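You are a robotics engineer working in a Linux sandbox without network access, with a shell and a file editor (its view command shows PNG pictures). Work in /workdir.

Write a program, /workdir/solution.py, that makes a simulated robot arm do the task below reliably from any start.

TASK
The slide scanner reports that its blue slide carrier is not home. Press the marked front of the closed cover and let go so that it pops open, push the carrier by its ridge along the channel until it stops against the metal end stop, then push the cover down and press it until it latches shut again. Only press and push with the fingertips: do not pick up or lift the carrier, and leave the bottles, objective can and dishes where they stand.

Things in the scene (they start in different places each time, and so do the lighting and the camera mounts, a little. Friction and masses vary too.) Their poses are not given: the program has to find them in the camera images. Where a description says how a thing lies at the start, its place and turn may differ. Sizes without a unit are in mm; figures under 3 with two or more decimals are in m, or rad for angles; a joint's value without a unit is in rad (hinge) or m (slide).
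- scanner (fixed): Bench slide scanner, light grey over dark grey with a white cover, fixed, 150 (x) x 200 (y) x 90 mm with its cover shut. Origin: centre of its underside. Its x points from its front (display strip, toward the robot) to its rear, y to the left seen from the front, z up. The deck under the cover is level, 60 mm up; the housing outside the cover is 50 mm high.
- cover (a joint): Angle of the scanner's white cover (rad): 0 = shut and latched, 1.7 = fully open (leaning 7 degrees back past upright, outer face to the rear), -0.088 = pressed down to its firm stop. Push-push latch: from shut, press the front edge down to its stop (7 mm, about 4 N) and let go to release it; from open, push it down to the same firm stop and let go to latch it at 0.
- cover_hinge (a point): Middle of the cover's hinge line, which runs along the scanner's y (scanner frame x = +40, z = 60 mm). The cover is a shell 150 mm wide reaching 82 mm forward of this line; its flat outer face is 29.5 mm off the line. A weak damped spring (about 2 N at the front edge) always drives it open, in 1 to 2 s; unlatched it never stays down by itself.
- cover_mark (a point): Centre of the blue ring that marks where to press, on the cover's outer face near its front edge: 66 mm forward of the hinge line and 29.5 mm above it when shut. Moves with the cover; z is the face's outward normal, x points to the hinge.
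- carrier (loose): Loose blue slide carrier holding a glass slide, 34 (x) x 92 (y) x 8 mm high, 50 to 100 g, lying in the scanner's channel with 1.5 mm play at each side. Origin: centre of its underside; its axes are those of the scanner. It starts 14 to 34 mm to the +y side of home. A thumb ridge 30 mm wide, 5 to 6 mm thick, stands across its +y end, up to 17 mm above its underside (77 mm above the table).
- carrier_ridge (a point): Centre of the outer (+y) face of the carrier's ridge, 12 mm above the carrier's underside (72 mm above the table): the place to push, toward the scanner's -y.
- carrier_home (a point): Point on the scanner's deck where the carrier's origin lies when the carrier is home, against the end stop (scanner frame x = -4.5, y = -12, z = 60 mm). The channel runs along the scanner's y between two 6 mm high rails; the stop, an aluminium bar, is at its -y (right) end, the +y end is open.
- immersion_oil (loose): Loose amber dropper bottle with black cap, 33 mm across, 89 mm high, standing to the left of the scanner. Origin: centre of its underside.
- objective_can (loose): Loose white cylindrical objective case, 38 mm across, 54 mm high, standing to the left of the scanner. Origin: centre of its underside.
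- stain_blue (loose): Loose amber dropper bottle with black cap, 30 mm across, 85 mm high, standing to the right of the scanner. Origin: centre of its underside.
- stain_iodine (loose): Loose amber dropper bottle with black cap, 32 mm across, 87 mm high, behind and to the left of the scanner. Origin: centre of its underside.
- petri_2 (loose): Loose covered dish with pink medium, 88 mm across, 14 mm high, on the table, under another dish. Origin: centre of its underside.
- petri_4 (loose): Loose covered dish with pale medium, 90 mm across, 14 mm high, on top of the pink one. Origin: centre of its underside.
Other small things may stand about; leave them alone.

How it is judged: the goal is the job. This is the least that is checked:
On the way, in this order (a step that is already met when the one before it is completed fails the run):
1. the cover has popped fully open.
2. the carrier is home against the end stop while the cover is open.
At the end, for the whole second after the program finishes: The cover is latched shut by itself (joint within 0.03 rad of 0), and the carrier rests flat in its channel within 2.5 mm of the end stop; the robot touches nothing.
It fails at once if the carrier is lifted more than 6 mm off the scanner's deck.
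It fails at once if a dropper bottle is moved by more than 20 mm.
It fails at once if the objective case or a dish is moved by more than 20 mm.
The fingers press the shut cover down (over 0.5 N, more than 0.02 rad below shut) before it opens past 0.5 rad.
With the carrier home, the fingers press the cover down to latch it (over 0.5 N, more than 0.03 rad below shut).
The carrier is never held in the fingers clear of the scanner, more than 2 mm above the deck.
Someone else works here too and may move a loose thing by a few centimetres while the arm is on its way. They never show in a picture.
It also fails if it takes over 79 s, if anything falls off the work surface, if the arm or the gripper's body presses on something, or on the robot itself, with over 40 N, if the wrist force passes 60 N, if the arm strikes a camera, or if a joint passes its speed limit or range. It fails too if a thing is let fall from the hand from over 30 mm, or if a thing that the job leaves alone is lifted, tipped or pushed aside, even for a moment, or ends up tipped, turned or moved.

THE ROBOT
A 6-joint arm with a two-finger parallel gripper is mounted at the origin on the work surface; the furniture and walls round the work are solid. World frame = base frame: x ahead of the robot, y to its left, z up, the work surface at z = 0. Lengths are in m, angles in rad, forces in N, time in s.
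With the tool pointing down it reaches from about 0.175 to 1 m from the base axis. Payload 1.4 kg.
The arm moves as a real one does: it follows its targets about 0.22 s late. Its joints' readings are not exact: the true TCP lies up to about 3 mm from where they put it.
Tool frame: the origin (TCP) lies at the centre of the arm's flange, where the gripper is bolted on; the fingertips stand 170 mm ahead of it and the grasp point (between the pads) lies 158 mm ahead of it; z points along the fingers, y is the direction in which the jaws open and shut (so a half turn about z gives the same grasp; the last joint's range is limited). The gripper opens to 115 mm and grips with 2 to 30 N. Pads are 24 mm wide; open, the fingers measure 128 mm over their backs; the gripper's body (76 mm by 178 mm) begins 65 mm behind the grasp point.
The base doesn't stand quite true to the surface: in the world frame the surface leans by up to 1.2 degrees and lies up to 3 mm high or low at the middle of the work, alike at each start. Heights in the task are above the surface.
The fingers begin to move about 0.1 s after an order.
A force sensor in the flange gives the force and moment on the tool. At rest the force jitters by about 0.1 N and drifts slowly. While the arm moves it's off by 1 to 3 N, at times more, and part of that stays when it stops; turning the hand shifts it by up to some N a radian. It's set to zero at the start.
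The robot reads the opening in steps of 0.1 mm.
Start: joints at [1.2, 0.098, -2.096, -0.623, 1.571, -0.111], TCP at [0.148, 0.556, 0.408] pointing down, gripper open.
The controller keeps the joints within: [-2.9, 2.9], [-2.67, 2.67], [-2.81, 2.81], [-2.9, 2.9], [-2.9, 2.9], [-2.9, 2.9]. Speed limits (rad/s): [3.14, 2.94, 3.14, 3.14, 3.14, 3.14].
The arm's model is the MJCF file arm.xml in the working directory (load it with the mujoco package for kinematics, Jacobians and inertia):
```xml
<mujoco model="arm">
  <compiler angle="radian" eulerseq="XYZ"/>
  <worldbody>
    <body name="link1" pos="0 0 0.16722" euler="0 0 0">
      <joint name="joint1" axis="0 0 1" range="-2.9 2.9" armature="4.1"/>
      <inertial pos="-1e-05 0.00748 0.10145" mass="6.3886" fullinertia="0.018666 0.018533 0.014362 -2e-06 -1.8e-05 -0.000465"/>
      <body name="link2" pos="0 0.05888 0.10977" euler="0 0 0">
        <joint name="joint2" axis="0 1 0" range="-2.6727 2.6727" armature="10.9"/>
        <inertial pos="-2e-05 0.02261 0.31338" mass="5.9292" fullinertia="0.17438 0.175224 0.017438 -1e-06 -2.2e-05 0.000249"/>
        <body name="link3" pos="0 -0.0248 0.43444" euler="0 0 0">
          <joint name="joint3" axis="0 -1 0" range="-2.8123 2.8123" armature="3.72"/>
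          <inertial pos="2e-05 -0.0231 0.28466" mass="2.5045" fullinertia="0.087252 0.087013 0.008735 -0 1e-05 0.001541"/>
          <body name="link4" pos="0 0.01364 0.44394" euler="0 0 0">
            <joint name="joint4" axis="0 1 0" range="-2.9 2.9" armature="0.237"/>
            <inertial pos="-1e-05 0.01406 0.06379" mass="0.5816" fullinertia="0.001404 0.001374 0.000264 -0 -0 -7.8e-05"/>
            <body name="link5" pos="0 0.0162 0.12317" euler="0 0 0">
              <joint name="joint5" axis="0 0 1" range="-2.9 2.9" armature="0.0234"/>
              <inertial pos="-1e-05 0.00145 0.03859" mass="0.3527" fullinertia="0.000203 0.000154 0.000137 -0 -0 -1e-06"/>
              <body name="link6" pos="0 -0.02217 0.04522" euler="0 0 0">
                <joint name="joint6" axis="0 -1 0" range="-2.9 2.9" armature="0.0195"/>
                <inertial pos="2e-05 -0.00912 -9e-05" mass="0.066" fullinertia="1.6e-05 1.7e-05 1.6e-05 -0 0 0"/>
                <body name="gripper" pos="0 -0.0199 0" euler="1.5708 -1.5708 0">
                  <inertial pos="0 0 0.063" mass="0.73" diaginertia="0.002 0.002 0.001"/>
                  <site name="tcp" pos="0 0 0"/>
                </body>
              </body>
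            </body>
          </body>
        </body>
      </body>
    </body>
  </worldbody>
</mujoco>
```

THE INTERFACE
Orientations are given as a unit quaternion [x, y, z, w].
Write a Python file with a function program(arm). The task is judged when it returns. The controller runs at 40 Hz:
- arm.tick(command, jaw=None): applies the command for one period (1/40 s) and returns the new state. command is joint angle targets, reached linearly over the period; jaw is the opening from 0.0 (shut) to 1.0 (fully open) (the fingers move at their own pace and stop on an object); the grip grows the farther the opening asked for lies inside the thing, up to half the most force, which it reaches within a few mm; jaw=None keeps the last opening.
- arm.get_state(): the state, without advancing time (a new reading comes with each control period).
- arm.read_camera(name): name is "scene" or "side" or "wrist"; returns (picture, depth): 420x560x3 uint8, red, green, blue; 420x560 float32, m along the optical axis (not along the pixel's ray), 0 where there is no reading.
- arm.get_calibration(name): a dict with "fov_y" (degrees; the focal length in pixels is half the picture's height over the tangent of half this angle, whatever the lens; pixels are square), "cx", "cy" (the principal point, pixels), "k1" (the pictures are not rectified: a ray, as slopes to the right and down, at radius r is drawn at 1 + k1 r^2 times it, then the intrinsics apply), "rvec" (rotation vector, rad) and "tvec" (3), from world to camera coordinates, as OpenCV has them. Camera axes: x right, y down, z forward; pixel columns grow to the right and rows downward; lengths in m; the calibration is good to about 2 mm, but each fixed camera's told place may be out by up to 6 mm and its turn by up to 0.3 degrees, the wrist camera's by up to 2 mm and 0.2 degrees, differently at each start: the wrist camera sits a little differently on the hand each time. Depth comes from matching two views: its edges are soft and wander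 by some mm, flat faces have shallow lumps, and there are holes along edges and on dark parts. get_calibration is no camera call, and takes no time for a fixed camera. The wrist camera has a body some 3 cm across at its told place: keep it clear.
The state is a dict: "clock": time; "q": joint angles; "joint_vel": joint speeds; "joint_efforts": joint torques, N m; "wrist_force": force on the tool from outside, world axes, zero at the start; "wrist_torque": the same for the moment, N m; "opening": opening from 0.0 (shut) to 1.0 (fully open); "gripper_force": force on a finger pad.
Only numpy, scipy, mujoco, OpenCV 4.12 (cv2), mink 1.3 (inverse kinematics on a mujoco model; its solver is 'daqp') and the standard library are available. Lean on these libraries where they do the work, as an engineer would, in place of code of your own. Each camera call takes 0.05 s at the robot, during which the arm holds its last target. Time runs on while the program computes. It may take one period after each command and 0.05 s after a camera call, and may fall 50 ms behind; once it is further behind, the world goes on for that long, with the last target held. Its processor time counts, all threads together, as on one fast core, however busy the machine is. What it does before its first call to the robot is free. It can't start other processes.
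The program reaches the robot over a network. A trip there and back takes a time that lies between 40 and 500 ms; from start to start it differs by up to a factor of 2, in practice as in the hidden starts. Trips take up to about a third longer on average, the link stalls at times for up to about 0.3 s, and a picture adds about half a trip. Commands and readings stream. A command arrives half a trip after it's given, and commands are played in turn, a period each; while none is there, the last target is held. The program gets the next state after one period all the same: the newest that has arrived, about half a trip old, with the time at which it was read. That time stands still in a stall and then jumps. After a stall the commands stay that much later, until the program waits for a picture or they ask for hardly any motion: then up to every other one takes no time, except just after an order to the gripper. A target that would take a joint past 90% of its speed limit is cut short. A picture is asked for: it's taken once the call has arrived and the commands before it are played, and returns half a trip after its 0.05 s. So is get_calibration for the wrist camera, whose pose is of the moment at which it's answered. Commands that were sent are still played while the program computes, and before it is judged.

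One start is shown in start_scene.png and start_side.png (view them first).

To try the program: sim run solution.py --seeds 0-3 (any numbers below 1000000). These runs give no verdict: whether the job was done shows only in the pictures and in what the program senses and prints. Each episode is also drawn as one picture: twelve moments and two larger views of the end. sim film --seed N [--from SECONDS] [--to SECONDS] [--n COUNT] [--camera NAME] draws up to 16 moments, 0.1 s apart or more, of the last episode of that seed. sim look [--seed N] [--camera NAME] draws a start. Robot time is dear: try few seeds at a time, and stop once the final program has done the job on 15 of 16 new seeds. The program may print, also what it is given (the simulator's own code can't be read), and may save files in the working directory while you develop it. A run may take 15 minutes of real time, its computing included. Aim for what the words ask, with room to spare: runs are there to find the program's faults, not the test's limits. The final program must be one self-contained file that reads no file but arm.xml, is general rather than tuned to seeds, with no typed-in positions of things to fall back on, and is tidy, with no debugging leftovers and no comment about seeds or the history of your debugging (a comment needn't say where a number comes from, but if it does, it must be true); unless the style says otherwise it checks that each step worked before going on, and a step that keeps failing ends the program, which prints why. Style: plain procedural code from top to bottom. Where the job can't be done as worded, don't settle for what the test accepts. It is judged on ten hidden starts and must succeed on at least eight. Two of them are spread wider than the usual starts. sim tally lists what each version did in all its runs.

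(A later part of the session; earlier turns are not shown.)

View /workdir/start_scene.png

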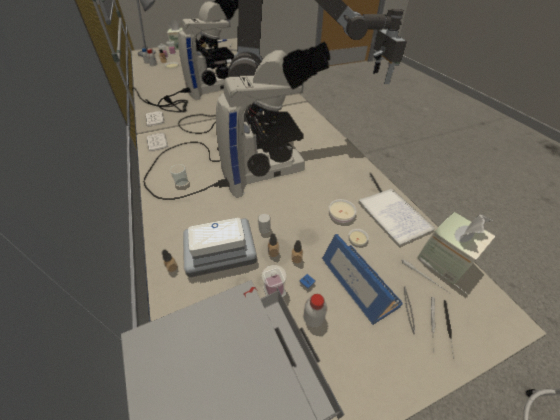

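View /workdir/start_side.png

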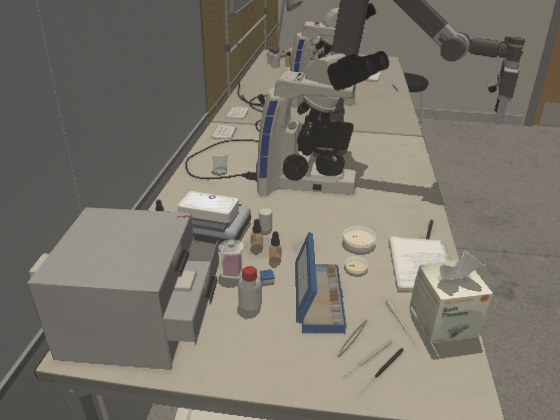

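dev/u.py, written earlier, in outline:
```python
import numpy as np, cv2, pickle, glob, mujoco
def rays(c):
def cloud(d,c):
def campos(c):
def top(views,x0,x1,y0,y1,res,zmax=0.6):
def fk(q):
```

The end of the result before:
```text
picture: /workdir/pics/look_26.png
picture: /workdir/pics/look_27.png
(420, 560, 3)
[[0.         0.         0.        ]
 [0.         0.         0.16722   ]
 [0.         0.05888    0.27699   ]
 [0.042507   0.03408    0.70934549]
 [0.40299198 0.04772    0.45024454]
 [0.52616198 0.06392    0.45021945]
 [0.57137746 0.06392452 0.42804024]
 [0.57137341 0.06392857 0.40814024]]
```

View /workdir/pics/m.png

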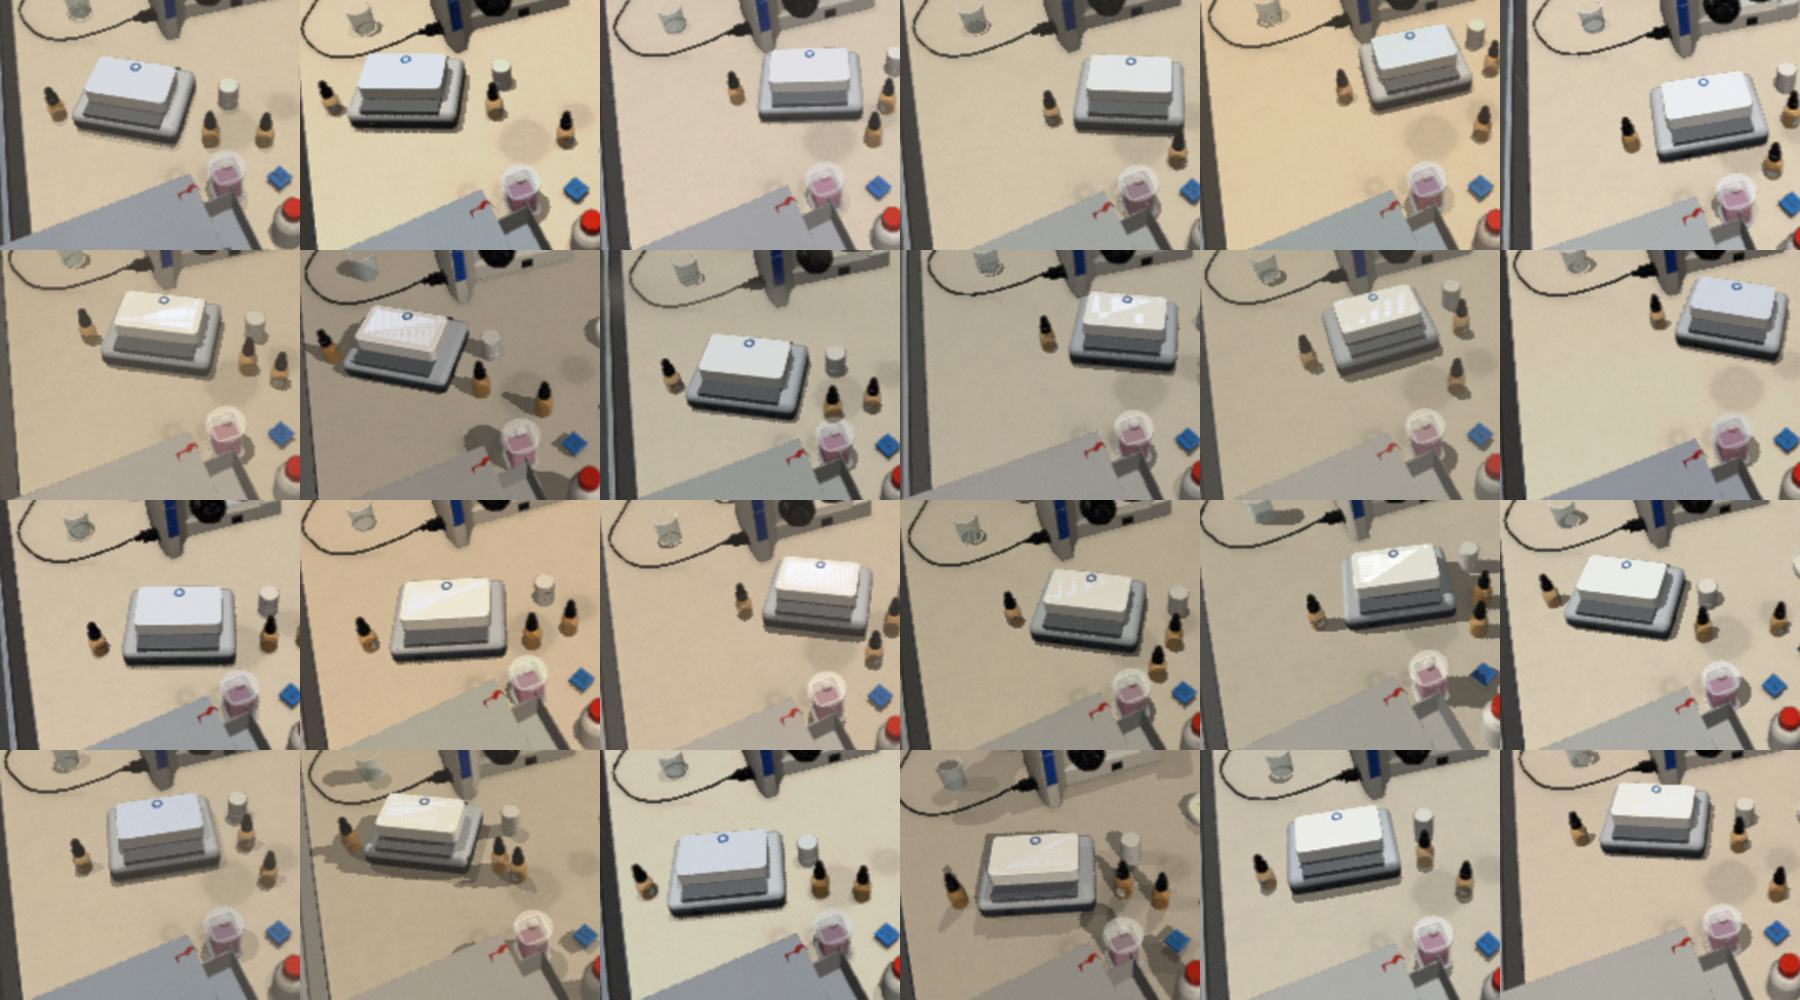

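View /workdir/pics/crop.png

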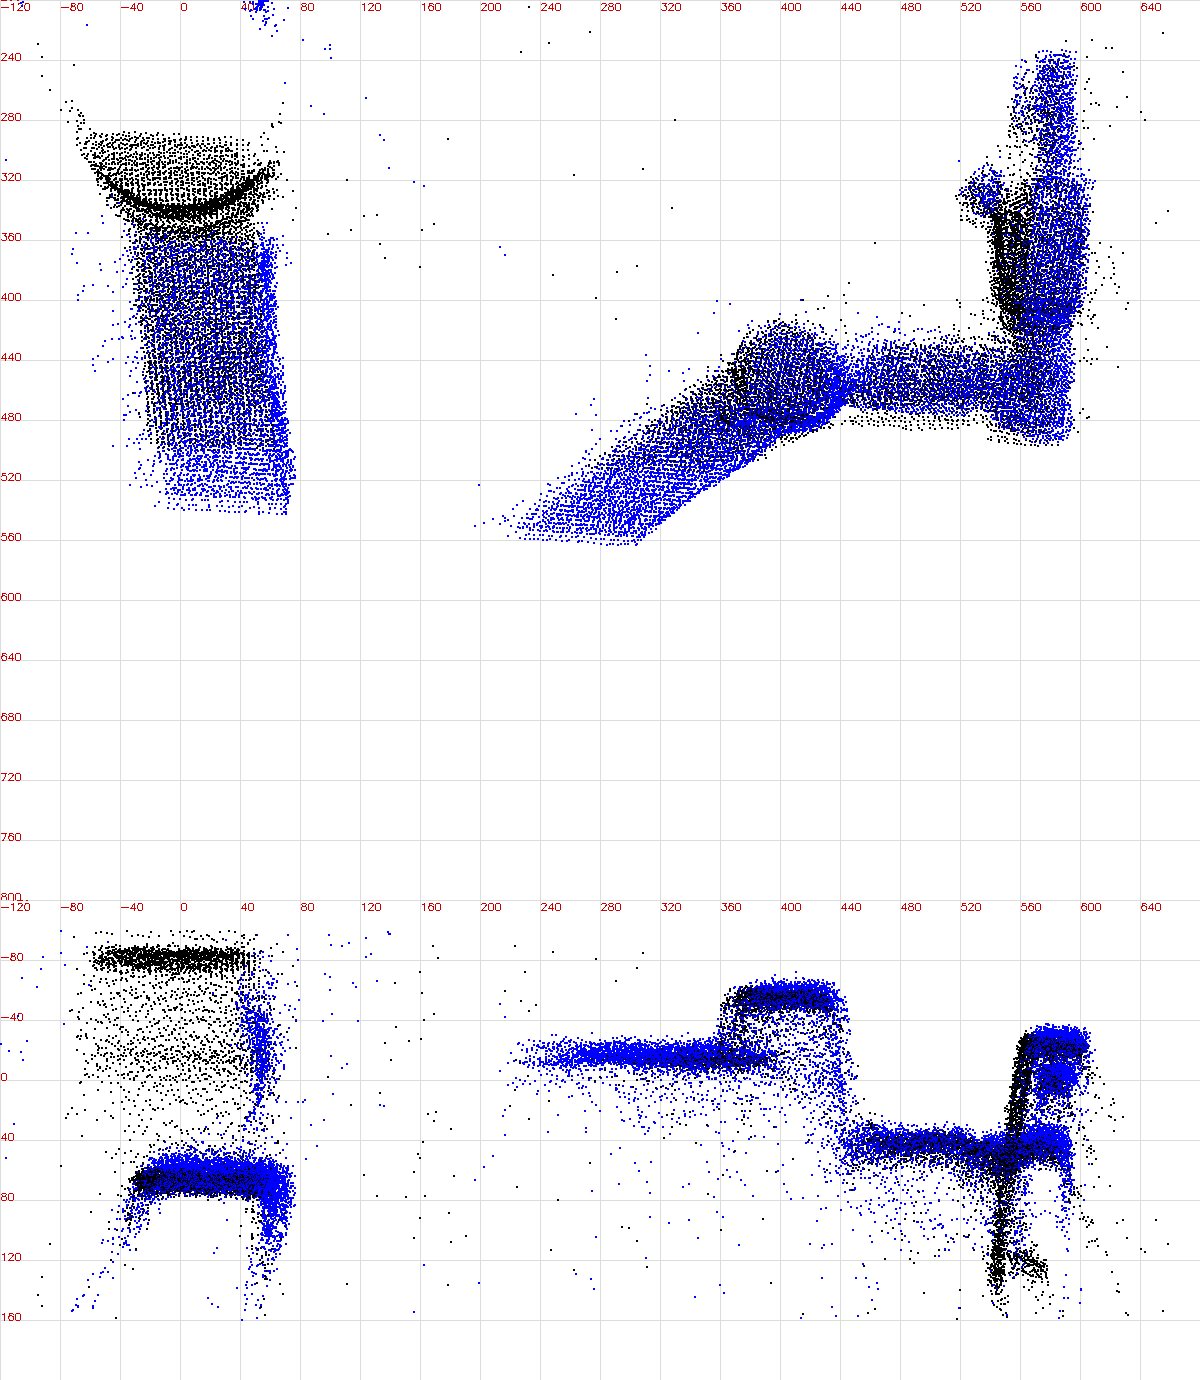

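```bash
cd /workdir; for s in $(seq 28 63); do sim look --seed $s --camera scene; done >> dev/looks.txt; cat > dev/a5.py <<'E'
from u import *
fs=[l.split()[-1] for l in open('dev/looks.txt') if 'picture' in l]
o=pickle.load(open('dev/d0_108715.pkl','rb'));im0,d0,c0=o['scene'];X0=cloud(d0,c0)
S=cv2.SIFT_create(contrastThreshold=.02);k0,e0=S.detectAndCompute(cv2.cvtColor(im0,cv2.COLOR_RGB2GRAY),None)
f=210/np.tan(np.radians(37));K=np.array([[f,0,c0['cx']],[0,f,c0['cy']],[0,0,1]]);Dd=np.array([c0['k1'],0,0,0])
res=[];T=[]
gx,gy=np.meshgrid(np.arange(.38,.72,.002),np.arange(-.42,.1,.002),indexing='ij')
for n,fn in enumerate(fs):
    im=cv2.imread(fn);k,e=S.detectAndCompute(cv2.cvtColor(im,cv2.COLOR_BGR2GRAY),None)
    ms=[a for a,b in cv2.BFMatcher().knnMatch(e0,e,2) if a.distance<.8*b.distance]
    P=np.array([X0[int(round(k0[m.queryIdx].pt[1])),int(round(k0[m.queryIdx].pt[0]))] for m in ms]);p=np.array([k[m.trainIdx].pt for m in ms])
    ok,r,t,inl=cv2.solvePnPRansac(P,p,K,Dd,reprojectionError=2)
    uv=cv2.projectPoints(np.dstack([gx,gy,gx*0+.093]).reshape(-1,3),r,t,K,Dd)[0].reshape(*gx.shape,2).astype(np.float32)
    w=cv2.remap(im,uv,None,cv2.INTER_LINEAR);g=w[...,0].astype(np.float32)*.5+w[...,2]*.5
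    best=(-1,)
    a,b=np.meshgrid(np.arange(-50,51)*.002,np.arange(-50,51)*.002,indexing='ij')
    for yaw in range(-60,30,2):
        c,s=np.cos(np.radians(yaw)),np.sin(np.radians(yaw));x=c*a+s*b;y=-s*a+c*b
        t_=np.full(a.shape,.5,np.float32);t_[(x>.04)&(abs(y)<.075)]=.2;t_[(x>.04)&(x<.065)&(abs(y)<.074)]=.65;t_[(abs(x+.001)<.041)&(abs(y)<.075)]=1;t_[np.hypot(x+.026,y)<.009]=.4
        m=((abs(y)<.088)&(x>-.05)&(x<.08)).astype(np.float32)
        R=np.nan_to_num(cv2.matchTemplate(g.astype(np.float32),t_,cv2.TM_CCOEFF_NORMED,mask=m));i,j=np.unravel_index(R.argmax(),R.shape)
        if R[i,j]>best[0]:best=(R[i,j],gx[i+50,j+50],gy[i+50,j+50],yaw)
    res.append((n+4,*best))
res=np.array(res);np.save('dev/spread.npy',res);np.set_printoptions(suppress=True,precision=3);print(res[np.argsort(res[:,3])])
E
python dev/a5.py
```

```text
[[ 51.      0.635   0.5    -0.32  -16.   ]
 [ 39.      0.818   0.55   -0.314 -22.   ]
 [ 11.      0.883   0.512  -0.308 -32.   ]
 [ 24.      0.754   0.582  -0.306 -18.   ]
 [  5.      0.755   0.49   -0.298 -22.   ]
 [ 43.      0.829   0.504  -0.292  -4.   ]
 [ 45.      0.882   0.544  -0.286  -4.   ]
 [  4.      0.781   0.558  -0.286 -30.   ]
 [ 23.      0.872   0.486  -0.282 -30.   ]
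 [ 29.      0.86    0.55   -0.282 -24.   ]
 [ 12.      0.799   0.586  -0.28  -26.   ]
 [ 21.      0.814   0.526  -0.278 -32.   ]
 [ 26.      0.806   0.53   -0.274  -8.   ]
 [ 36.      0.821   0.566  -0.272 -20.   ]
 [ 40.      0.835   0.494  -0.26  -32.   ]
 [ 25.      0.916   0.584  -0.258 -20.   ]
 [ 17.      0.88    0.598  -0.256 -22.   ]
 [ 42.      0.838   0.596  -0.24   -8.   ]
 [ 55.      0.846   0.58   -0.23  -26.   ]
 [ 27.      0.849   0.502  -0.228 -22.   ]
 [ 16.      0.814   0.598  -0.222 -22.   ]
 [ 10.      0.862   0.538  -0.218 -28.   ]
 [ 22.      0.799   0.542  -0.216 -10.   ]
 [ 31.      0.827   0.592  -0.214 -18.   ]
 [ 56.      0.918   0.572  -0.212  -8.   ]
 [ 48.      0.849   0.528  -0.208  -8.   ]
 [ 59.      0.826   0.574  -0.202 -22.   ]
 [ 53.      0.872   0.512  -0.2     2.   ]
 [ 62.      0.788   0.61   -0.198 -24.   ]
 [ 30.      0.864   0.618  -0.196 -12.   ]
 [ 44.      0.901   0.534  -0.194   2.   ]
 [ 57.      0.848   0.588  -0.194 -22.   ]
 [ 52.      0.909   0.588  -0.192 -34.   ]
 [ 61.      0.805   0.56   -0.184  -8.   ]
 [ 37.      0.831   0.51   -0.182  -8.   ]
 [ 58.      0.869   0.532  -0.18  -26.   ]
 [ 19.      0.851   0.576  -0.178 -32.   ]
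 [  9.      0.819   0.59   -0.176  -4.   ]
 [ 14.      0.863   0.522  -0.174  -2.   ]
 [ 54.      0.841   0.602  -0.172 -12.   ]
 [ 63.      0.891   0.598  -0.166 -16.   ]
 [ 33.      0.862   0.586  -0.162 -24.   ]
 [ 20.      0.852   0.574  -0.158 -14.   ]
 [ 46.      0.821   0.55   -0.158 -10.   ]
 [ 60.      0.782   0.618  -0.156   2.   ]
 [ 38.      0.771   0.544  -0.148 -10.   ]
 [ 35.      0.838   0.57   -0.144   2.   ]
 [ 41.      0.842   0.53   -0.136  -4.   ]
 [  6.      0.822   0.55   -0.126 -22.   ]
 [ 32.      0.729   0.568  -0.124 -24.   ]
 [ 13.      0.851   0.548  -0.12  -26.   ]
 [ 28.      0.874   0.58   -0.116 -14.   ]
 [  7.      0.785   0.578  -0.114 -26.   ]
 [ 49.      0.821   0.534  -0.114 -12.   ]
 [ 18.      0.85    0.562  -0.108 -32.   ]
 [  8.      0.799   0.518  -0.106  -4.   ]
 [ 50.      0.843   0.524  -0.104   2.   ]
 [ 47.      0.849   0.588  -0.102 -32.   ]
 [ 15.      0.793   0.528  -0.086 -34.   ]
 [ 34.      0.828   0.532  -0.068 -10.   ]]
```

```bash
cd /workdir; rm pics/look_*; cat > dev/a6.py <<'E'
from u import *
import u, itertools
from scipy.spatial.transform import Rotation as Rot
from scipy.spatial import cKDTree
def ik(p,R,flip):
    z=R[:,2];P6=p-.04207*z;q1=np.arctan2(P6[1],P6[0])-np.arcsin(.06392/np.hypot(*P6[:2]))
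    n=np.array([-np.sin(q1),np.cos(q1),0]);e=np.array([np.cos(q1),np.sin(q1),0]);a=np.cross(z,n);a*=flip/np.linalg.norm(a)
    P4=P6-.16839*a;r=P4@e;h=P4[2]-.27699;L1,L2=.43444,.44394
    b=np.arccos((r*r+h*h-L1*L1-L2*L2)/(2*L1*L2));q2=np.arctan2(r,h)-np.arctan2(L2*np.sin(b),L1+L2*np.cos(b))
    q4=np.arctan2(a@e,a[2])%(2*np.pi)-q2-b;x4=np.cross(n,a);q5=np.arctan2(z@x4,-z@n)
    q=np.array([q1,q2,-b,q4,q5,0]);_,R0=fk(q);q[5]=np.arctan2(R[:,0]@R0[:,1],R[:,0]@R0[:,0]);pp,RR=fk(q);assert np.allclose(pp,p,atol=1e-3) and np.allclose(RR,R,atol=1e-3)
    return q
B=[('upper',2,(0,.031,.217),(.046,.027,.217),0),('elbow',3,(0,0,0),(.055,.085,.055),.03),('fore',3,(0,-.027,.222),(.034,.025,.222),0),('j4',4,(0,-.03,0),(.041,.078,.041),.02),('l4',4,(0,.016,.09),(.028,.028,.09),.02),('l5',5,(0,.002,.045),(.026,.044,.026),.01),('body',7,(0,0,.034),(.022,.089,.04),0),('slide',7,(0,0,.083),(.02,.033,.01),0),('brk',7,(-.038,0,.072),(.018,.016,.022),0),('cam',7,(.065,.021,.019),(.02,.02,.02),.015)]
def clr(q,X):
    fk(q);o=[]
    for n,b,c,h,r in B:
        L=(X-u._D.xpos[b])@u._D.xmat[b].reshape(3,3)-c;d=abs(L)-(np.array(h)-r);o.append((np.linalg.norm(np.maximum(d,0),axis=1)+np.minimum(d.max(1),0)).min()-r)
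    i=np.argmin(o);return o[i],B[i][0]
o=pickle.load(open('dev/d0_133722.pkl','rb'));im,d,c=o['scene'];X=cloud(d,c)[d>0]+[0,0,.004];X=X[(X[:,2]>.11)&(X[:,0]>.2)&(X[:,0]<.9)&(X[:,1]<.25)&(X[:,1]>-.5)]
X=X[cKDTree(X).query(X,8)[0][:,-1]<.009];X=X[np.unique((X/.008).round().astype(int),axis=0,return_index=True)[1]];print(len(X))
def cov(a):
    s,y,h=np.meshgrid(np.linspace(0,.082,9),np.linspace(-.075,.075,16),[0,.015,.0295]);s,y,h=s.ravel(),y.ravel(),h.ravel()
    return np.c_[.04-s*np.cos(a)+h*np.sin(a),y,.06+s*np.sin(a)+h*np.cos(a)]
if __name__=='__main__':
  for x,y,yaw in [(.51,-.227,-35),(.502,-.228,-22),(.512,-.2,2),(.51,-.182,-8),(.53,-.136,-4),(.518,-.106,-4),(.528,-.086,-34),(.532,-.068,-10),(.486,-.282,-30),(.618,-.196,-12),(.586,-.28,-26),(.52,-.04,-15)]:
    Rs=Rot.from_euler('z',yaw,degrees=True).as_matrix();ps=np.array([x,y,0]);C=cov(1.7)@Rs.T+ps
    print(x,y,yaw)
    for name,tips in (('press',[(-.03,0,.087)]),('push',[(-.007,.085,.07),(-.007,.04,.07)])):
      for flip in (1,-1):
        rs=[]
        for pit,rol,sp in itertools.product(range(-10,46,5),(-20,-10,0,10,20),(0,180) if flip<0 else (0,)):
            R=Rs@Rot.from_euler('YXZ',[pit,rol,sp],degrees=True).as_matrix()@np.diag([1,-1,-1]);w=(9,'')
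            for t in tips:
                q=ik(ps+Rs@t-.17*R[:,2],R,flip)
                if abs(q).max()>2.85: w=(-9,'lim');break
                w=min(w,clr(q,X))
                if name=='push':
                    cc=clr(q,C)
                    if cc[0]<.008:w=(-1,'cov')
            rs.append((round(w[0]*1000),w[1],pit,rol,sp))
        print('   ',name,flip,max(rs),'noroll',max(r for r in rs if r[3]==0))
E
time python dev/a6.py
```

```text
2281
0.51 -0.227 -35
    press 1 (98, 'fore', 45, 10, 0) noroll (91, 'fore', 45, 0, 0)
    press -1 (37, 'cam', -10, -10, 180) noroll (33, 'cam', 0, 0, 180)
    push 1 (33, 'fore', 20, -20, 0) noroll (20, 'fore', 20, 0, 0)
    push -1 (29, 'upper', -10, 10, 180) noroll (16, 'upper', -10, 0, 180)
0.502 -0.228 -22
    press 1 (98, 'brk', 45, 20, 0) noroll (84, 'fore', 45, 0, 0)
    press -1 (30, 'upper', 5, 20, 180) noroll (24, 'cam', 5, 0, 180)
    push 1 (10, 'fore', 20, 0, 0) noroll (10, 'fore', 20, 0, 0)
    push -1 (23, 'upper', -10, -10, 180) noroll (23, 'cam', -10, 0, 180)
0.512 -0.2 2
    press 1 (90, 'fore', 45, 20, 0) noroll (70, 'fore', 45, 0, 0)
    press -1 (35, 'upper', -5, 20, 180) noroll (31, 'upper', 5, 0, 0)
    push 1 (-11, 'fore', 15, 20, 0) noroll (-13, 'j4', 20, 0, 0)
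    push -1 (33, 'upper', -5, -10, 0) noroll (30, 'upper', -5, 0, 0)
0.51 -0.182 -8
    press 1 (84, 'fore', 45, 20, 0) noroll (72, 'fore', 45, 0, 0)
    press -1 (29, 'upper', 5, 20, 0) noroll (28, 'upper', 5, 0, 0)
    push 1 (-4, 'fore', 20, 0, 0) noroll (-4, 'fore', 20, 0, 0)
    push -1 (26, 'cam', -5, -10, 180) noroll (25, 'upper', -5, 0, 180)
0.53 -0.136 -4
    press 1 (83, 'fore', 45, 20, 0) noroll (74, 'fore', 45, 0, 0)
    press -1 (37, 'upper', -5, 0, 0) noroll (37, 'upper', -5, 0, 0)
    push 1 (-3, 'fore', 20, 0, 0) noroll (-3, 'fore', 20, 0, 0)
    push -1 (30, 'cam', -10, -20, 180) noroll (24, 'cam', -10, 0, 180)
0.518 -0.106 -4
    press 1 (72, 'fore', 45, 20, 0) noroll (59, 'fore', 45, 0, 0)
    press -1 (31, 'brk', -5, 10, 0) noroll (29, 'upper', 0, 0, 180)
    push 1 (-13, 'fore', 20, 0, 0) noroll (-13, 'fore', 20, 0, 0)
    push -1 (29, 'cam', -5, -10, 180) noroll (20, 'cam', -5, 0, 180)
0.528 -0.086 -34
    press 1 (66, 'fore', 45, -10, 0) noroll (65, 'fore', 45, 0, 0)
    press -1 (47, 'upper', -10, -10, 0) noroll (43, 'body', -5, 0, 180)
    push 1 (11, 'fore', 20, -20, 0) noroll (6, 'fore', 20, 0, 0)
    push -1 (37, 'upper', -10, 10, 180) noroll (23, 'upper', -10, 0, 180)
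0.532 -0.068 -10
    press 1 (69, 'fore', 45, 20, 0) noroll (56, 'fore', 45, 0, 0)
    press -1 (33, 'cam', -5, -10, 180) noroll (31, 'upper', 0, 0, 180)
    push 1 (-14, 'fore', 20, -10, 0) noroll (-15, 'fore', 20, 0, 0)
    push -1 (37, 'cam', -10, -10, 180) noroll (35, 'cam', -10, 0, 180)
0.486 -0.282 -30
    press 1 (114, 'upper', 40, 20, 0) noroll (101, 'upper', 45, 0, 0)
    press -1 (52, 'brk', -10, 20, 0) noroll (40, 'upper', 5, 0, 180)
    push 1 (24, 'fore', 20, 0, 0) noroll (24, 'fore', 20, 0, 0)
    push -1 (27, 'cam', -5, 0, 180) noroll (27, 'cam', -5, 0, 180)
0.618 -0.196 -12
    press 1 (92, 'fore', 30, 0, 0) noroll (92, 'fore', 30, 0, 0)
/workdir/dev/a6.py:9: RuntimeWarning: invalid value encountered in arccos
  b=np.arccos((r*r+h*h-L1*L1-L2*L2)/(2*L1*L2));q2=np.arctan2(r,h)-np.arctan2(L2*np.sin(b),L1+L2*np.cos(b))
Traceback (most recent call last):
  File "/workdir/dev/a6.py", line 34, in <module>
    q=ik(ps+Rs@t-.17*R[:,2],R,flip)
  File "/workdir/dev/a6.py", line 11, in ik
    q=np.array([q1,q2,-b,q4,q5,0]);_,R0=fk(q);q[5]=np.arctan2(R[:,0]@R0[:,1],R[:,0]@R0[:,0]);pp,RR=fk(q);assert np.allclose(pp,p,atol=1e-3) and np.allclose(RR,R,atol=1e-3)
                                                                                                                ^^^^^^^^^^^^^^^^^^^^^^^^^^^^^^^^^^^^^^^^^^^^^^^^^^^^^^^^^^^
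AssertionError

real	0m10.622s
user	0m10.664s
sys	0m0.136s
```

```bash
cd /workdir; cat > dev/a7.py <<'E'
from a6 import *
B.append(('fing',7,(0,0,.13),(.012,.009,.04),0))
gx,gy=np.meshgrid(np.arange(-.1,.15,.01),np.arange(.11,.22,.01));BT=np.c_[gx.ravel(),gy.ravel(),gx.ravel()*0+.095]
for x,y,yaw in [(.502,-.228,-22),(.512,-.2,2),(.51,-.182,-8),(.53,-.136,-4),(.518,-.106,-4),(.528,-.086,-34),(.532,-.068,-10),(.486,-.282,-30),(.52,-.04,-15),(.485,-.2,5)]:
    Rs=Rot.from_euler('z',yaw,degrees=True).as_matrix();ps=np.array([x,y,0]);C=np.vstack([cov(1.7),BT])@Rs.T+ps
    print(x,y,yaw)
    for flip in (1,-1):
        rs=[]
        for pit,rol,sp in (itertools.product(range(15,61,5),range(-50,31,10),range(-90,91,15)) if flip>0 else itertools.product(range(-20,11,5),range(-20,21,10),range(-180,180,15))):
            R=Rs@Rot.from_euler('YXZ',[pit,rol,sp],degrees=True).as_matrix()@np.diag([1,-1,-1]);w=(9,'')
            for t in [(-.007,.04,.073),(-.007,.085,.073)]:
                q=ik(ps+Rs@t-.17*R[:,2],R,flip)
                if abs(q).max()>2.85: w=(-9,'lim');break
                if clr(q,C)[0]<.008:w=(-1,'cov');break
                w=min(w,clr(q,X))
            rs.append((round(w[0]*1000),w[1],pit,rol,sp))
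        print('   ',flip,sorted(rs)[::-1][:5])
E
time python dev/a7.py
```

```text
2281
0.502 -0.228 -22
    1 [(11, 'fore', 20, 0, 0), (10, 'fore', 20, 10, 0), (10, 'fore', 20, -10, 0), (9, 'j4', 20, 20, 0), (8, 'j4', 20, 30, 0)]
    -1 [(36, 'cam', -15, -10, -180), (35, 'body', -10, 10, 45), (34, 'brk', -5, 20, 15), (32, 'upper', -10, 0, 165), (32, 'upper', -10, 0, 60)]
0.512 -0.2 2
    1 [(19, 'fore', 20, 30, 0), (8, 'fore', 20, 20, 0), (6, 'j4', 15, 30, 0), (-3, 'fore', 20, 10, 0), (-10, 'fore', 15, 20, 0)]
    -1 [(34, 'upper', -5, -10, 15), (34, 'upper', -5, -10, 0), (31, 'upper', -5, 0, 150), (31, 'upper', -5, 0, 15), (31, 'upper', -5, 0, 0)]
0.51 -0.182 -8
    1 [(5, 'fore', 20, 30, 0), (2, 'fore', 20, 20, 0), (-1, 'fore', 20, 10, 0), (-2, 'fore', 20, 0, 0), (-8, 'j4', 20, -10, 0)]
    -1 [(43, 'upper', -10, -10, 15), (37, 'brk', -10, 0, 15), (36, 'brk', -10, 0, 30), (36, 'brk', -15, -10, 15), (36, 'body', -10, -10, 30)]
0.53 -0.136 -4
    1 [(8, 'fore', 20, 10, 0), (7, 'fore', 20, 30, 0), (6, 'fore', 20, 20, 0), (-3, 'fore', 20, 0, 0), (-11, 'j4', 15, 30, 0)]
    -1 [(50, 'brk', -15, -10, 15), (48, 'brk', -15, 0, 15), (46, 'body', -20, -10, 15), (45, 'upper', -10, -10, 30), (45, 'upper', -10, -10, 15)]
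0.518 -0.106 -4
    1 [(-3, 'fore', 20, 10, 0), (-4, 'j4', 20, 20, 0), (-8, 'fore', 20, 30, 0), (-13, 'fore', 20, 0, 0), (-20, 'j4', 15, 10, 0)]
    -1 [(42, 'brk', -10, 0, 15), (40, 'upper', -5, -10, 150), (40, 'upper', -5, -10, -30), (39, 'brk', -15, 10, 15), (39, 'body', -10, 0, 30)]
0.528 -0.086 -34
    1 [(10, 'fore', 20, -10, 0), (6, 'fore', 20, 0, 0), (-2, 'fore', 15, -10, 15), (-2, 'fore', 15, -10, 0), (-2, 'fore', 15, -10, -15)]
    -1 [(54, 'upper', -15, 10, 45), (54, 'upper', -15, 10, 0), (53, 'body', -15, 20, 45), (52, 'body', -20, 10, 45), (51, 'body', -20, 0, 0)]
0.532 -0.068 -10
    1 [(-3, 'fore', 20, 20, 0), (-8, 'fore', 20, 10, 0), (-10, 'j4', 20, 30, 0), (-13, 'fore', 20, -10, 0), (-14, 'fore', 20, 0, 0)]
    -1 [(49, 'fore', -15, 0, 30), (48, 'upper', -10, 0, 30), (48, 'body', -20, 20, 15), (46, 'body', -15, 10, 30), (45, 'body', -10, 0, 150)]
0.486 -0.282 -30
    1 [(28, 'j4', 20, 30, 0), (25, 'j4', 20, -10, 0), (25, 'fore', 20, 0, 0), (24, 'j4', 20, 20, 0), (24, 'j4', 20, 10, 0)]
    -1 [(45, 'brk', -10, 20, -30), (44, 'brk', -10, 10, 15), (42, 'upper', -5, 10, 150), (42, 'upper', -5, 10, 30), (42, 'upper', -5, 10, 15)]
0.52 -0.04 -15
    1 [(-18, 'j4', 20, 20, 0), (-19, 'fore', 20, 10, 0), (-19, 'fore', 20, 0, 0), (-24, 'fore', 20, -10, 0), (-24, 'fore', 15, 10, 0)]
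    -1 [(49, 'brk', -10, 10, 30), (48, 'brk', -10, 20, 30), (43, 'brk', -15, 10, 30), (43, 'body', -10, 10, -15), (41, 'fore', -10, 0, 45)]
0.485 -0.2 5
    1 [(8, 'fore', 20, 30, 0), (-7, 'j4', 15, 30, 0), (-11, 'fore', 20, 20, 0), (-23, 'j4', 15, 20, 0), (-23, 'j4', 15, 20, -15)]
    -1 [(22, 'upper', 5, -10, 15), (22, 'upper', 5, -10, 0), (19, 'upper', 5, 0, 15), (19, 'upper', 5, 0, 0), (18, 'brk', 0, -10, 15)]

real	0m54.524s
user	0m54.941s
sys	0m0.108s
```

```bash
cd /workdir; cat > solution.py <<'E'
"""Open the slide scanner, push its carrier home and latch the cover again.

All the work is done with the tips of the shut fingers. Poses are 4x4 matrices:
`scanner` is the scanner's pose, and a hand pose has its origin between the fingertips.
`q` is always the last joint target sent to the arm.
"""
import itertools

import cv2
import mink
import mujoco
import numpy as np
from scipy.spatial import cKDTree
from scipy.spatial.transform import Rotation, Slerp

RATE = 40
TRIES = 3
X, Y, Z = np.eye(3)

# The scanner, in its own frame.
HINGE = np.array([0.040, 0.0, 0.060])
COVER_LENGTH, COVER_WIDTH, COVER_DEPTH = 0.082, 0.150, 0.0295
COVER_TOP = HINGE[2] + COVER_DEPTH
MARK_REACH = 0.066
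OPEN_ANGLE, STOP_ANGLE = 1.7, -0.088
HOME = np.array([-0.0045, -0.012, 0.060])
CARRIER_LENGTH = 0.092
RIDGE_HOME = HOME[1] + CARRIER_LENGTH / 2
PUSH_HEIGHT = 0.069   # of the fingers' lowest corner: over the rails, under the ridge's top
HOVER_HEIGHT = 0.180  # fingertips clear of the swinging cover

# The robot.
TIP_OFFSET = 0.170
TIP_HALF_SIZE = np.array([0.0115, 0.0065, 0.0])
# Rounded boxes round the links: body, centre, half sizes, corner radius.
LINK_BOXES = [
    ("link2", (0, 0.031, 0.217), (0.046, 0.027, 0.217), 0.0),
    ("link3", (0, 0, 0), (0.055, 0.085, 0.055), 0.03),
    ("link3", (0, -0.027, 0.222), (0.034, 0.025, 0.222), 0.0),
    ("link4", (0, -0.030, 0), (0.041, 0.078, 0.041), 0.02),
    ("link4", (0, 0.016, 0.090), (0.028, 0.028, 0.090), 0.02),
    ("link5", (0, 0.002, 0.045), (0.026, 0.044, 0.026), 0.01),
    ("gripper", (0, 0, 0.034), (0.022, 0.089, 0.040), 0.0),           # body
    ("gripper", (0, 0, 0.083), (0.020, 0.033, 0.010), 0.0),           # finger slides
    ("gripper", (-0.038, 0, 0.072), (0.018, 0.016, 0.022), 0.0),      # bracket
    ("gripper", (0.065, 0.021, 0.019), (0.02, 0.02, 0.02), 0.015),    # wrist camera
    ("gripper", (0, 0, 0.130), (0.012, 0.010, 0.040), 0.0),           # fingers
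]
# Joints 2 to 6 of each posture. The wrist either trails the hand, as at the start, or is
# folded back beyond it, which lets the hand work close behind something tall.
POSTURES = [
    (0.4, -1.8, -0.5, 1.57, 0.0),
    (0.8, -1.4, 2.5, -1.57, 2.7),
    (0.8, -1.4, 2.5, -1.57, -2.7),
]
AMPLE_CLEARANCE, LEAST_CLEARANCE = 0.040, 0.005

MODEL = mujoco.MjModel.from_xml_path("arm.xml")
DATA = mujoco.MjData(MODEL)
IK_STATE = mink.Configuration(MODEL)
IK_TASK = mink.FrameTask("tcp", "site", position_cost=1.0, orientation_cost=0.3, lm_damping=0.5)


# ---------------------------------------------------------------- geometry

def make_pose(rotation, position):
    pose = np.eye(4)
    pose[:3, :3], pose[:3, 3] = rotation, position
    return pose


def to_frame(frame, points):
    return (points - frame[:3, 3]) @ frame[:3, :3]


def hand_pose(q):
    DATA.qpos[:] = q
    mujoco.mj_kinematics(MODEL, DATA)
    rotation = DATA.site("tcp").xmat.reshape(3, 3)
    return make_pose(rotation, DATA.site("tcp").xpos + TIP_OFFSET * rotation[:, 2])


def solve_joints(pose, near):
    """Joint angles near `near` for a hand pose, or None if it is out of reach."""
    IK_STATE.update(np.array(near))
    IK_TASK.set_target(mink.SE3.from_matrix(pose @ make_pose(np.eye(3), -TIP_OFFSET * Z)))
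    for _ in range(20):
        step = mink.solve_ik(IK_STATE, [IK_TASK], 1.0, "daqp", damping=1e-6, limits=[])
        IK_STATE.integrate_inplace(step, 1.0)
        if np.abs(step).max() < 1e-3:
            q = IK_STATE.q.copy()
            in_range = np.all(np.abs(q) < MODEL.jnt_range[:, 1] - 0.03)
            return q if in_range and q[2] < -0.3 else None
    return None


def clearance(q, obstacles):
    """Least distance from the arm to the obstacle points."""
    DATA.qpos[:] = q
    mujoco.mj_kinematics(MODEL, DATA)
    least = np.inf
    for name, centre, half_sizes, radius in LINK_BOXES:
        body = DATA.body(name)
        local = (obstacles - body.xpos) @ body.xmat.reshape(3, 3) - centre
        outside = np.maximum(np.abs(local) - half_sizes + radius, 0.0)
        least = min(least, np.sqrt(np.einsum("ij,ij->i", outside, outside).min()) - radius)
    return least


def hand_rotation(lean, spin):
    """Fingers down, camera to the scanner's rear; then leant rearward and spun, in degrees."""
    return Rotation.from_euler("YZX", [lean, spin, 180], degrees=True).as_matrix()


def tip_extent(rotation, direction):
    """How far the fingertips' corners stand out from their centre along a direction."""
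    return np.abs(direction @ rotation) @ TIP_HALF_SIZE


def look_pose(rotation):
    """Hand pose that shows the cover to the wrist camera, beside the fingers."""
    return make_pose(rotation, COVER_TOP * Z - rotation @ [0.005, 0.03, 0.10])


def cover_pose(rotation, angle, gap=0.0):
    """Hand pose with the fingertips `gap` off the mark when the cover stands at `angle`."""
    forward = np.array([-np.cos(angle), 0.0, np.sin(angle)])
    outward = np.array([np.sin(angle), 0.0, np.cos(angle)])
    reach = MARK_REACH + TIP_HALF_SIZE[0] * (rotation[:, 2] @ forward)
    height = COVER_DEPTH + tip_extent(rotation, outward) + gap
    return make_pose(rotation, HINGE + reach * forward + height * outward)


def ridge_pose(rotation, ridge, gap=0.0):
    """Hand pose with the fingers `gap` off the ridge's outer face, which is at y = `ridge`."""
    return make_pose(rotation, [HOME[0], ridge + tip_extent(rotation, Y) + gap,
                                PUSH_HEIGHT + tip_extent(rotation, Z)])


def above(pose):
    return make_pose(pose[:3, :3], [pose[0, 3], pose[1, 3], HOVER_HEIGHT])


# ---------------------------------------------------------------- vision

def take_view(arm, name):
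    """A picture with the camera's place and each pixel's ray and point, in world axes."""
    picture, depth = arm.read_camera(name)
    calibration = arm.get_calibration(name)
    focal = depth.shape[0] / 2 / np.tan(np.radians(calibration["fov_y"]) / 2)
    matrix = np.array([[focal, 0, calibration["cx"]], [0, focal, calibration["cy"]], [0, 0, 1]])
    pixels = np.dstack(np.indices(depth.shape, np.float32)[::-1]).reshape(-1, 1, 2)
    slopes = cv2.undistortPoints(pixels, matrix, np.array([calibration["k1"], 0, 0, 0]))
    rotation = Rotation.from_rotvec(calibration["rvec"]).as_matrix()
    eye = -rotation.T @ calibration["tvec"]
    rays = np.dstack([slopes.reshape(*depth.shape, 2), np.ones(depth.shape)]) @ rotation
    return {"picture": picture.astype(np.float32), "eye": eye, "rays": rays,
            "points": eye + rays * depth[..., None], "valid": depth > 0}


def cast(view, mask, frame, height):
    """Where the masked pixels' rays meet the plane z = `height` of a frame, in that frame."""
    eye, rays = to_frame(frame, view["eye"]), view["rays"][mask] @ frame[:3, :3]
    return eye + rays * ((height - eye[2]) / rays[:, 2:])


def find_surface(view):
    """A frame that lies in the work surface, with z along its normal."""
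    points = view["points"][view["valid"]][::7]
    points = points[np.hypot(points[:, 0], points[:, 1]) < 1.0]
    terms = np.column_stack([points[:, :2], np.ones(len(points))])
    plane = np.zeros(3)
    for band in (0.025, 0.012, 0.006, 0.003, 0.003):
        near = np.abs(points[:, 2] - terms @ plane) < band
        plane = np.linalg.lstsq(terms[near], points[near, 2], rcond=None)[0]
    tilt = Rotation.from_rotvec([plane[1], -plane[0], 0.0])
    return make_pose(tilt.as_matrix(), plane[2] * Z)


def find_scanner(view, surface):
    """The scanner's pose, from the outline of its shut cover and the blue ring, or None."""
    heights = to_frame(surface, view["points"])[..., 2]
    level = (view["valid"] & (np.abs(heights - COVER_TOP) < 0.018)).astype(np.uint8)
    level = cv2.morphologyEx(level, cv2.MORPH_OPEN, np.ones((3, 3), np.uint8))
    count, labels, stats, _ = cv2.connectedComponentsWithStats(level)
    for label in range(1, count):
        if stats[label, cv2.CC_STAT_AREA] < 300:
            continue
        top = np.median(heights[labels == label])
        face = ((labels == label) & (np.abs(heights - top) < 0.004)).astype(np.uint8)
        face = cv2.medianBlur(face, 5)
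        face = cv2.morphologyEx(face, cv2.MORPH_CLOSE, np.ones((9, 9), np.uint8)) > 0
        if face.sum() < 200:
            continue
        spots = cast(view, face, surface, top)[:, :2]
        centre, sides, turn = cv2.minAreaRect(spots.astype(np.float32))
        if not np.allclose(sorted(sides), [COVER_LENGTH, COVER_WIDTH], atol=0.018):
            continue
        colours = view["picture"][face]
        colours /= np.median(colours, axis=0)
        blue = colours[:, 2] > 1.15 * colours[:, 0] + 0.03
        blue &= np.linalg.norm(spots - centre, axis=1) < COVER_LENGTH / 2
        if blue.sum() < 4:
            continue
        ring = spots[blue].mean(axis=0)
        yaw = np.radians(turn + (90 if sides[0] > sides[1] else 0))
        if (centre - ring) @ [np.cos(yaw), np.sin(yaw)] < 0:
            yaw += np.pi
        rotation = Rotation.from_euler("z", yaw).as_matrix()
        mark = HINGE + [-MARK_REACH, 0.0, COVER_DEPTH]
        return surface @ make_pose(rotation, [*ring, top] - rotation @ mark)
    return None


def find_obstacles(view, surface, scanner):
    """Points on the things round the scanner that stand taller than it does."""
    points = view["points"][view["valid"]]
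    tall = to_frame(surface, points)[:, 2] > COVER_TOP + 0.03
    nearby = np.linalg.norm(points[:, :2] - scanner[:2, 3], axis=1) < 0.6
    off_robot = points[:, 0] > 0.2
    points = points[tall & nearby & off_robot & (points[:, 1] < 0.3)]
    points = points[cKDTree(points).query(points, 8)[0][:, -1] < 0.010]
    return points[np.unique(np.round(points / 0.01), axis=0, return_index=True)[1]]
E
cat > dev/t1.py <<'E'
import sys,time; sys.path.insert(0,'.')
from solution import *
import pickle,glob
class A:
    def __init__(s,o): s.o=o
    def read_camera(s,n): return s.o[n][:2]
    def get_calibration(s,n): return s.o[n][2]
def show(S): return None if S is None else ((S[:3,3]*1000).round(1),Rotation.from_matrix(S[:3,:3]).as_euler('XYZ',degrees=True).round(2))
if __name__=='__main__':
  for o in [pickle.load(open(f,'rb')) for f in sorted(glob.glob('dev/d0_*'))]+pickle.load(open('dev/d1.pkl','rb')):
    for n in ('scene','side','wrist'):
        t=time.process_time();v=take_view(A(o),n);su=find_surface(v);S=find_scanner(v,su);print(n,show(S),round(time.process_time()-t,3), len(find_obstacles(v,su,S)) if n=='scene' else '')
E
python dev/t1.py
```

```text
scene (array([ 500.4, -235.5,   -8.2]), array([  0.41,   0.43, -30.86])) 0.084 6366
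side (array([ 511.9, -238.9,  -10.7]), array([  0.33,   0.31, -31.11])) 0.061 
wrist None 0.045 
scene (array([ 509.7, -229.1,    3.2]), array([  0.38,   0.74, -34.04])) 0.052 5964
side (array([ 510.4, -229. ,   -2.7]), array([  0.21,   0.73, -32.65])) 0.059 
wrist None 0.047 
scene (array([ 547.8, -300.3,   -5.2]), array([ -0.05,   0.39, -12.14])) 0.058 5561
side (array([ 550.9, -298.4,   -1.6]), array([ -0.25,   0.46, -14.63])) 0.054 
wrist None 0.043 
scene (array([ 533.2, -271.4,   -7.6]), array([0.34, 0.45, 0.22])) 0.043 6161
side (array([ 562.7, -247.8,   -2.6]), array([-0.14,  0.58, -0.46])) 0.06 
wrist None 0.043 
scene (array([ 508.9, -228.6,    2.8]), array([  0.39,   0.75, -34.8 ])) 0.068 6050
side (array([ 510.7, -230.7,   -3.3]), array([  0.19,   0.74, -33.1 ])) 0.049 
wrist (array([ 509.4, -227.1,   -2.4]), array([  0.47,   0.65, -34.41])) 0.063 
scene (array([ 509.7, -228.3,    3.3]), array([  0.39,   0.76, -33.74])) 0.049 6312
side (array([ 509.9, -230.6,   -3.7]), array([  0.21,   0.74, -34.9 ])) 0.055 
wrist (array([ 509.7, -225.5,   -1.5]), array([  0.47,   0.66, -34.26])) 0.062 
scene (array([ 509.6, -229. ,    3.1]), array([  0.4 ,   0.75, -33.96])) 0.055 6137
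side (array([ 512.3, -230.7,   -3.8]), array([  0.18,   0.73, -32.14])) 0.067 
wrist (array([ 511.9, -225.5,   -2.1]), array([  0.3 ,   0.5 , -34.76])) 0.078 
scene (array([ 509.3, -228.3,    3. ]), array([  0.39,   0.75, -33.96])) 0.067 6356
side (array([ 508.4, -230.1,   -3.6]), array([  0.2 ,   0.74, -34.17])) 0.06 
wrist (array([ 513.1, -227.9,   -1.8]), array([  0.09,   0.58, -34.3 ])) 0.068 
scene (array([ 509.5, -228.1,    3. ]), array([  0.39,   0.75, -33.42])) 0.063 6324
side (array([ 511.2, -230. ,   -4.2]), array([  0.17,   0.75, -32.96])) 0.064 
wrist (array([362. , -94.6,   5.9]), array([  0.32,   0.89, 177.84])) 0.077
```

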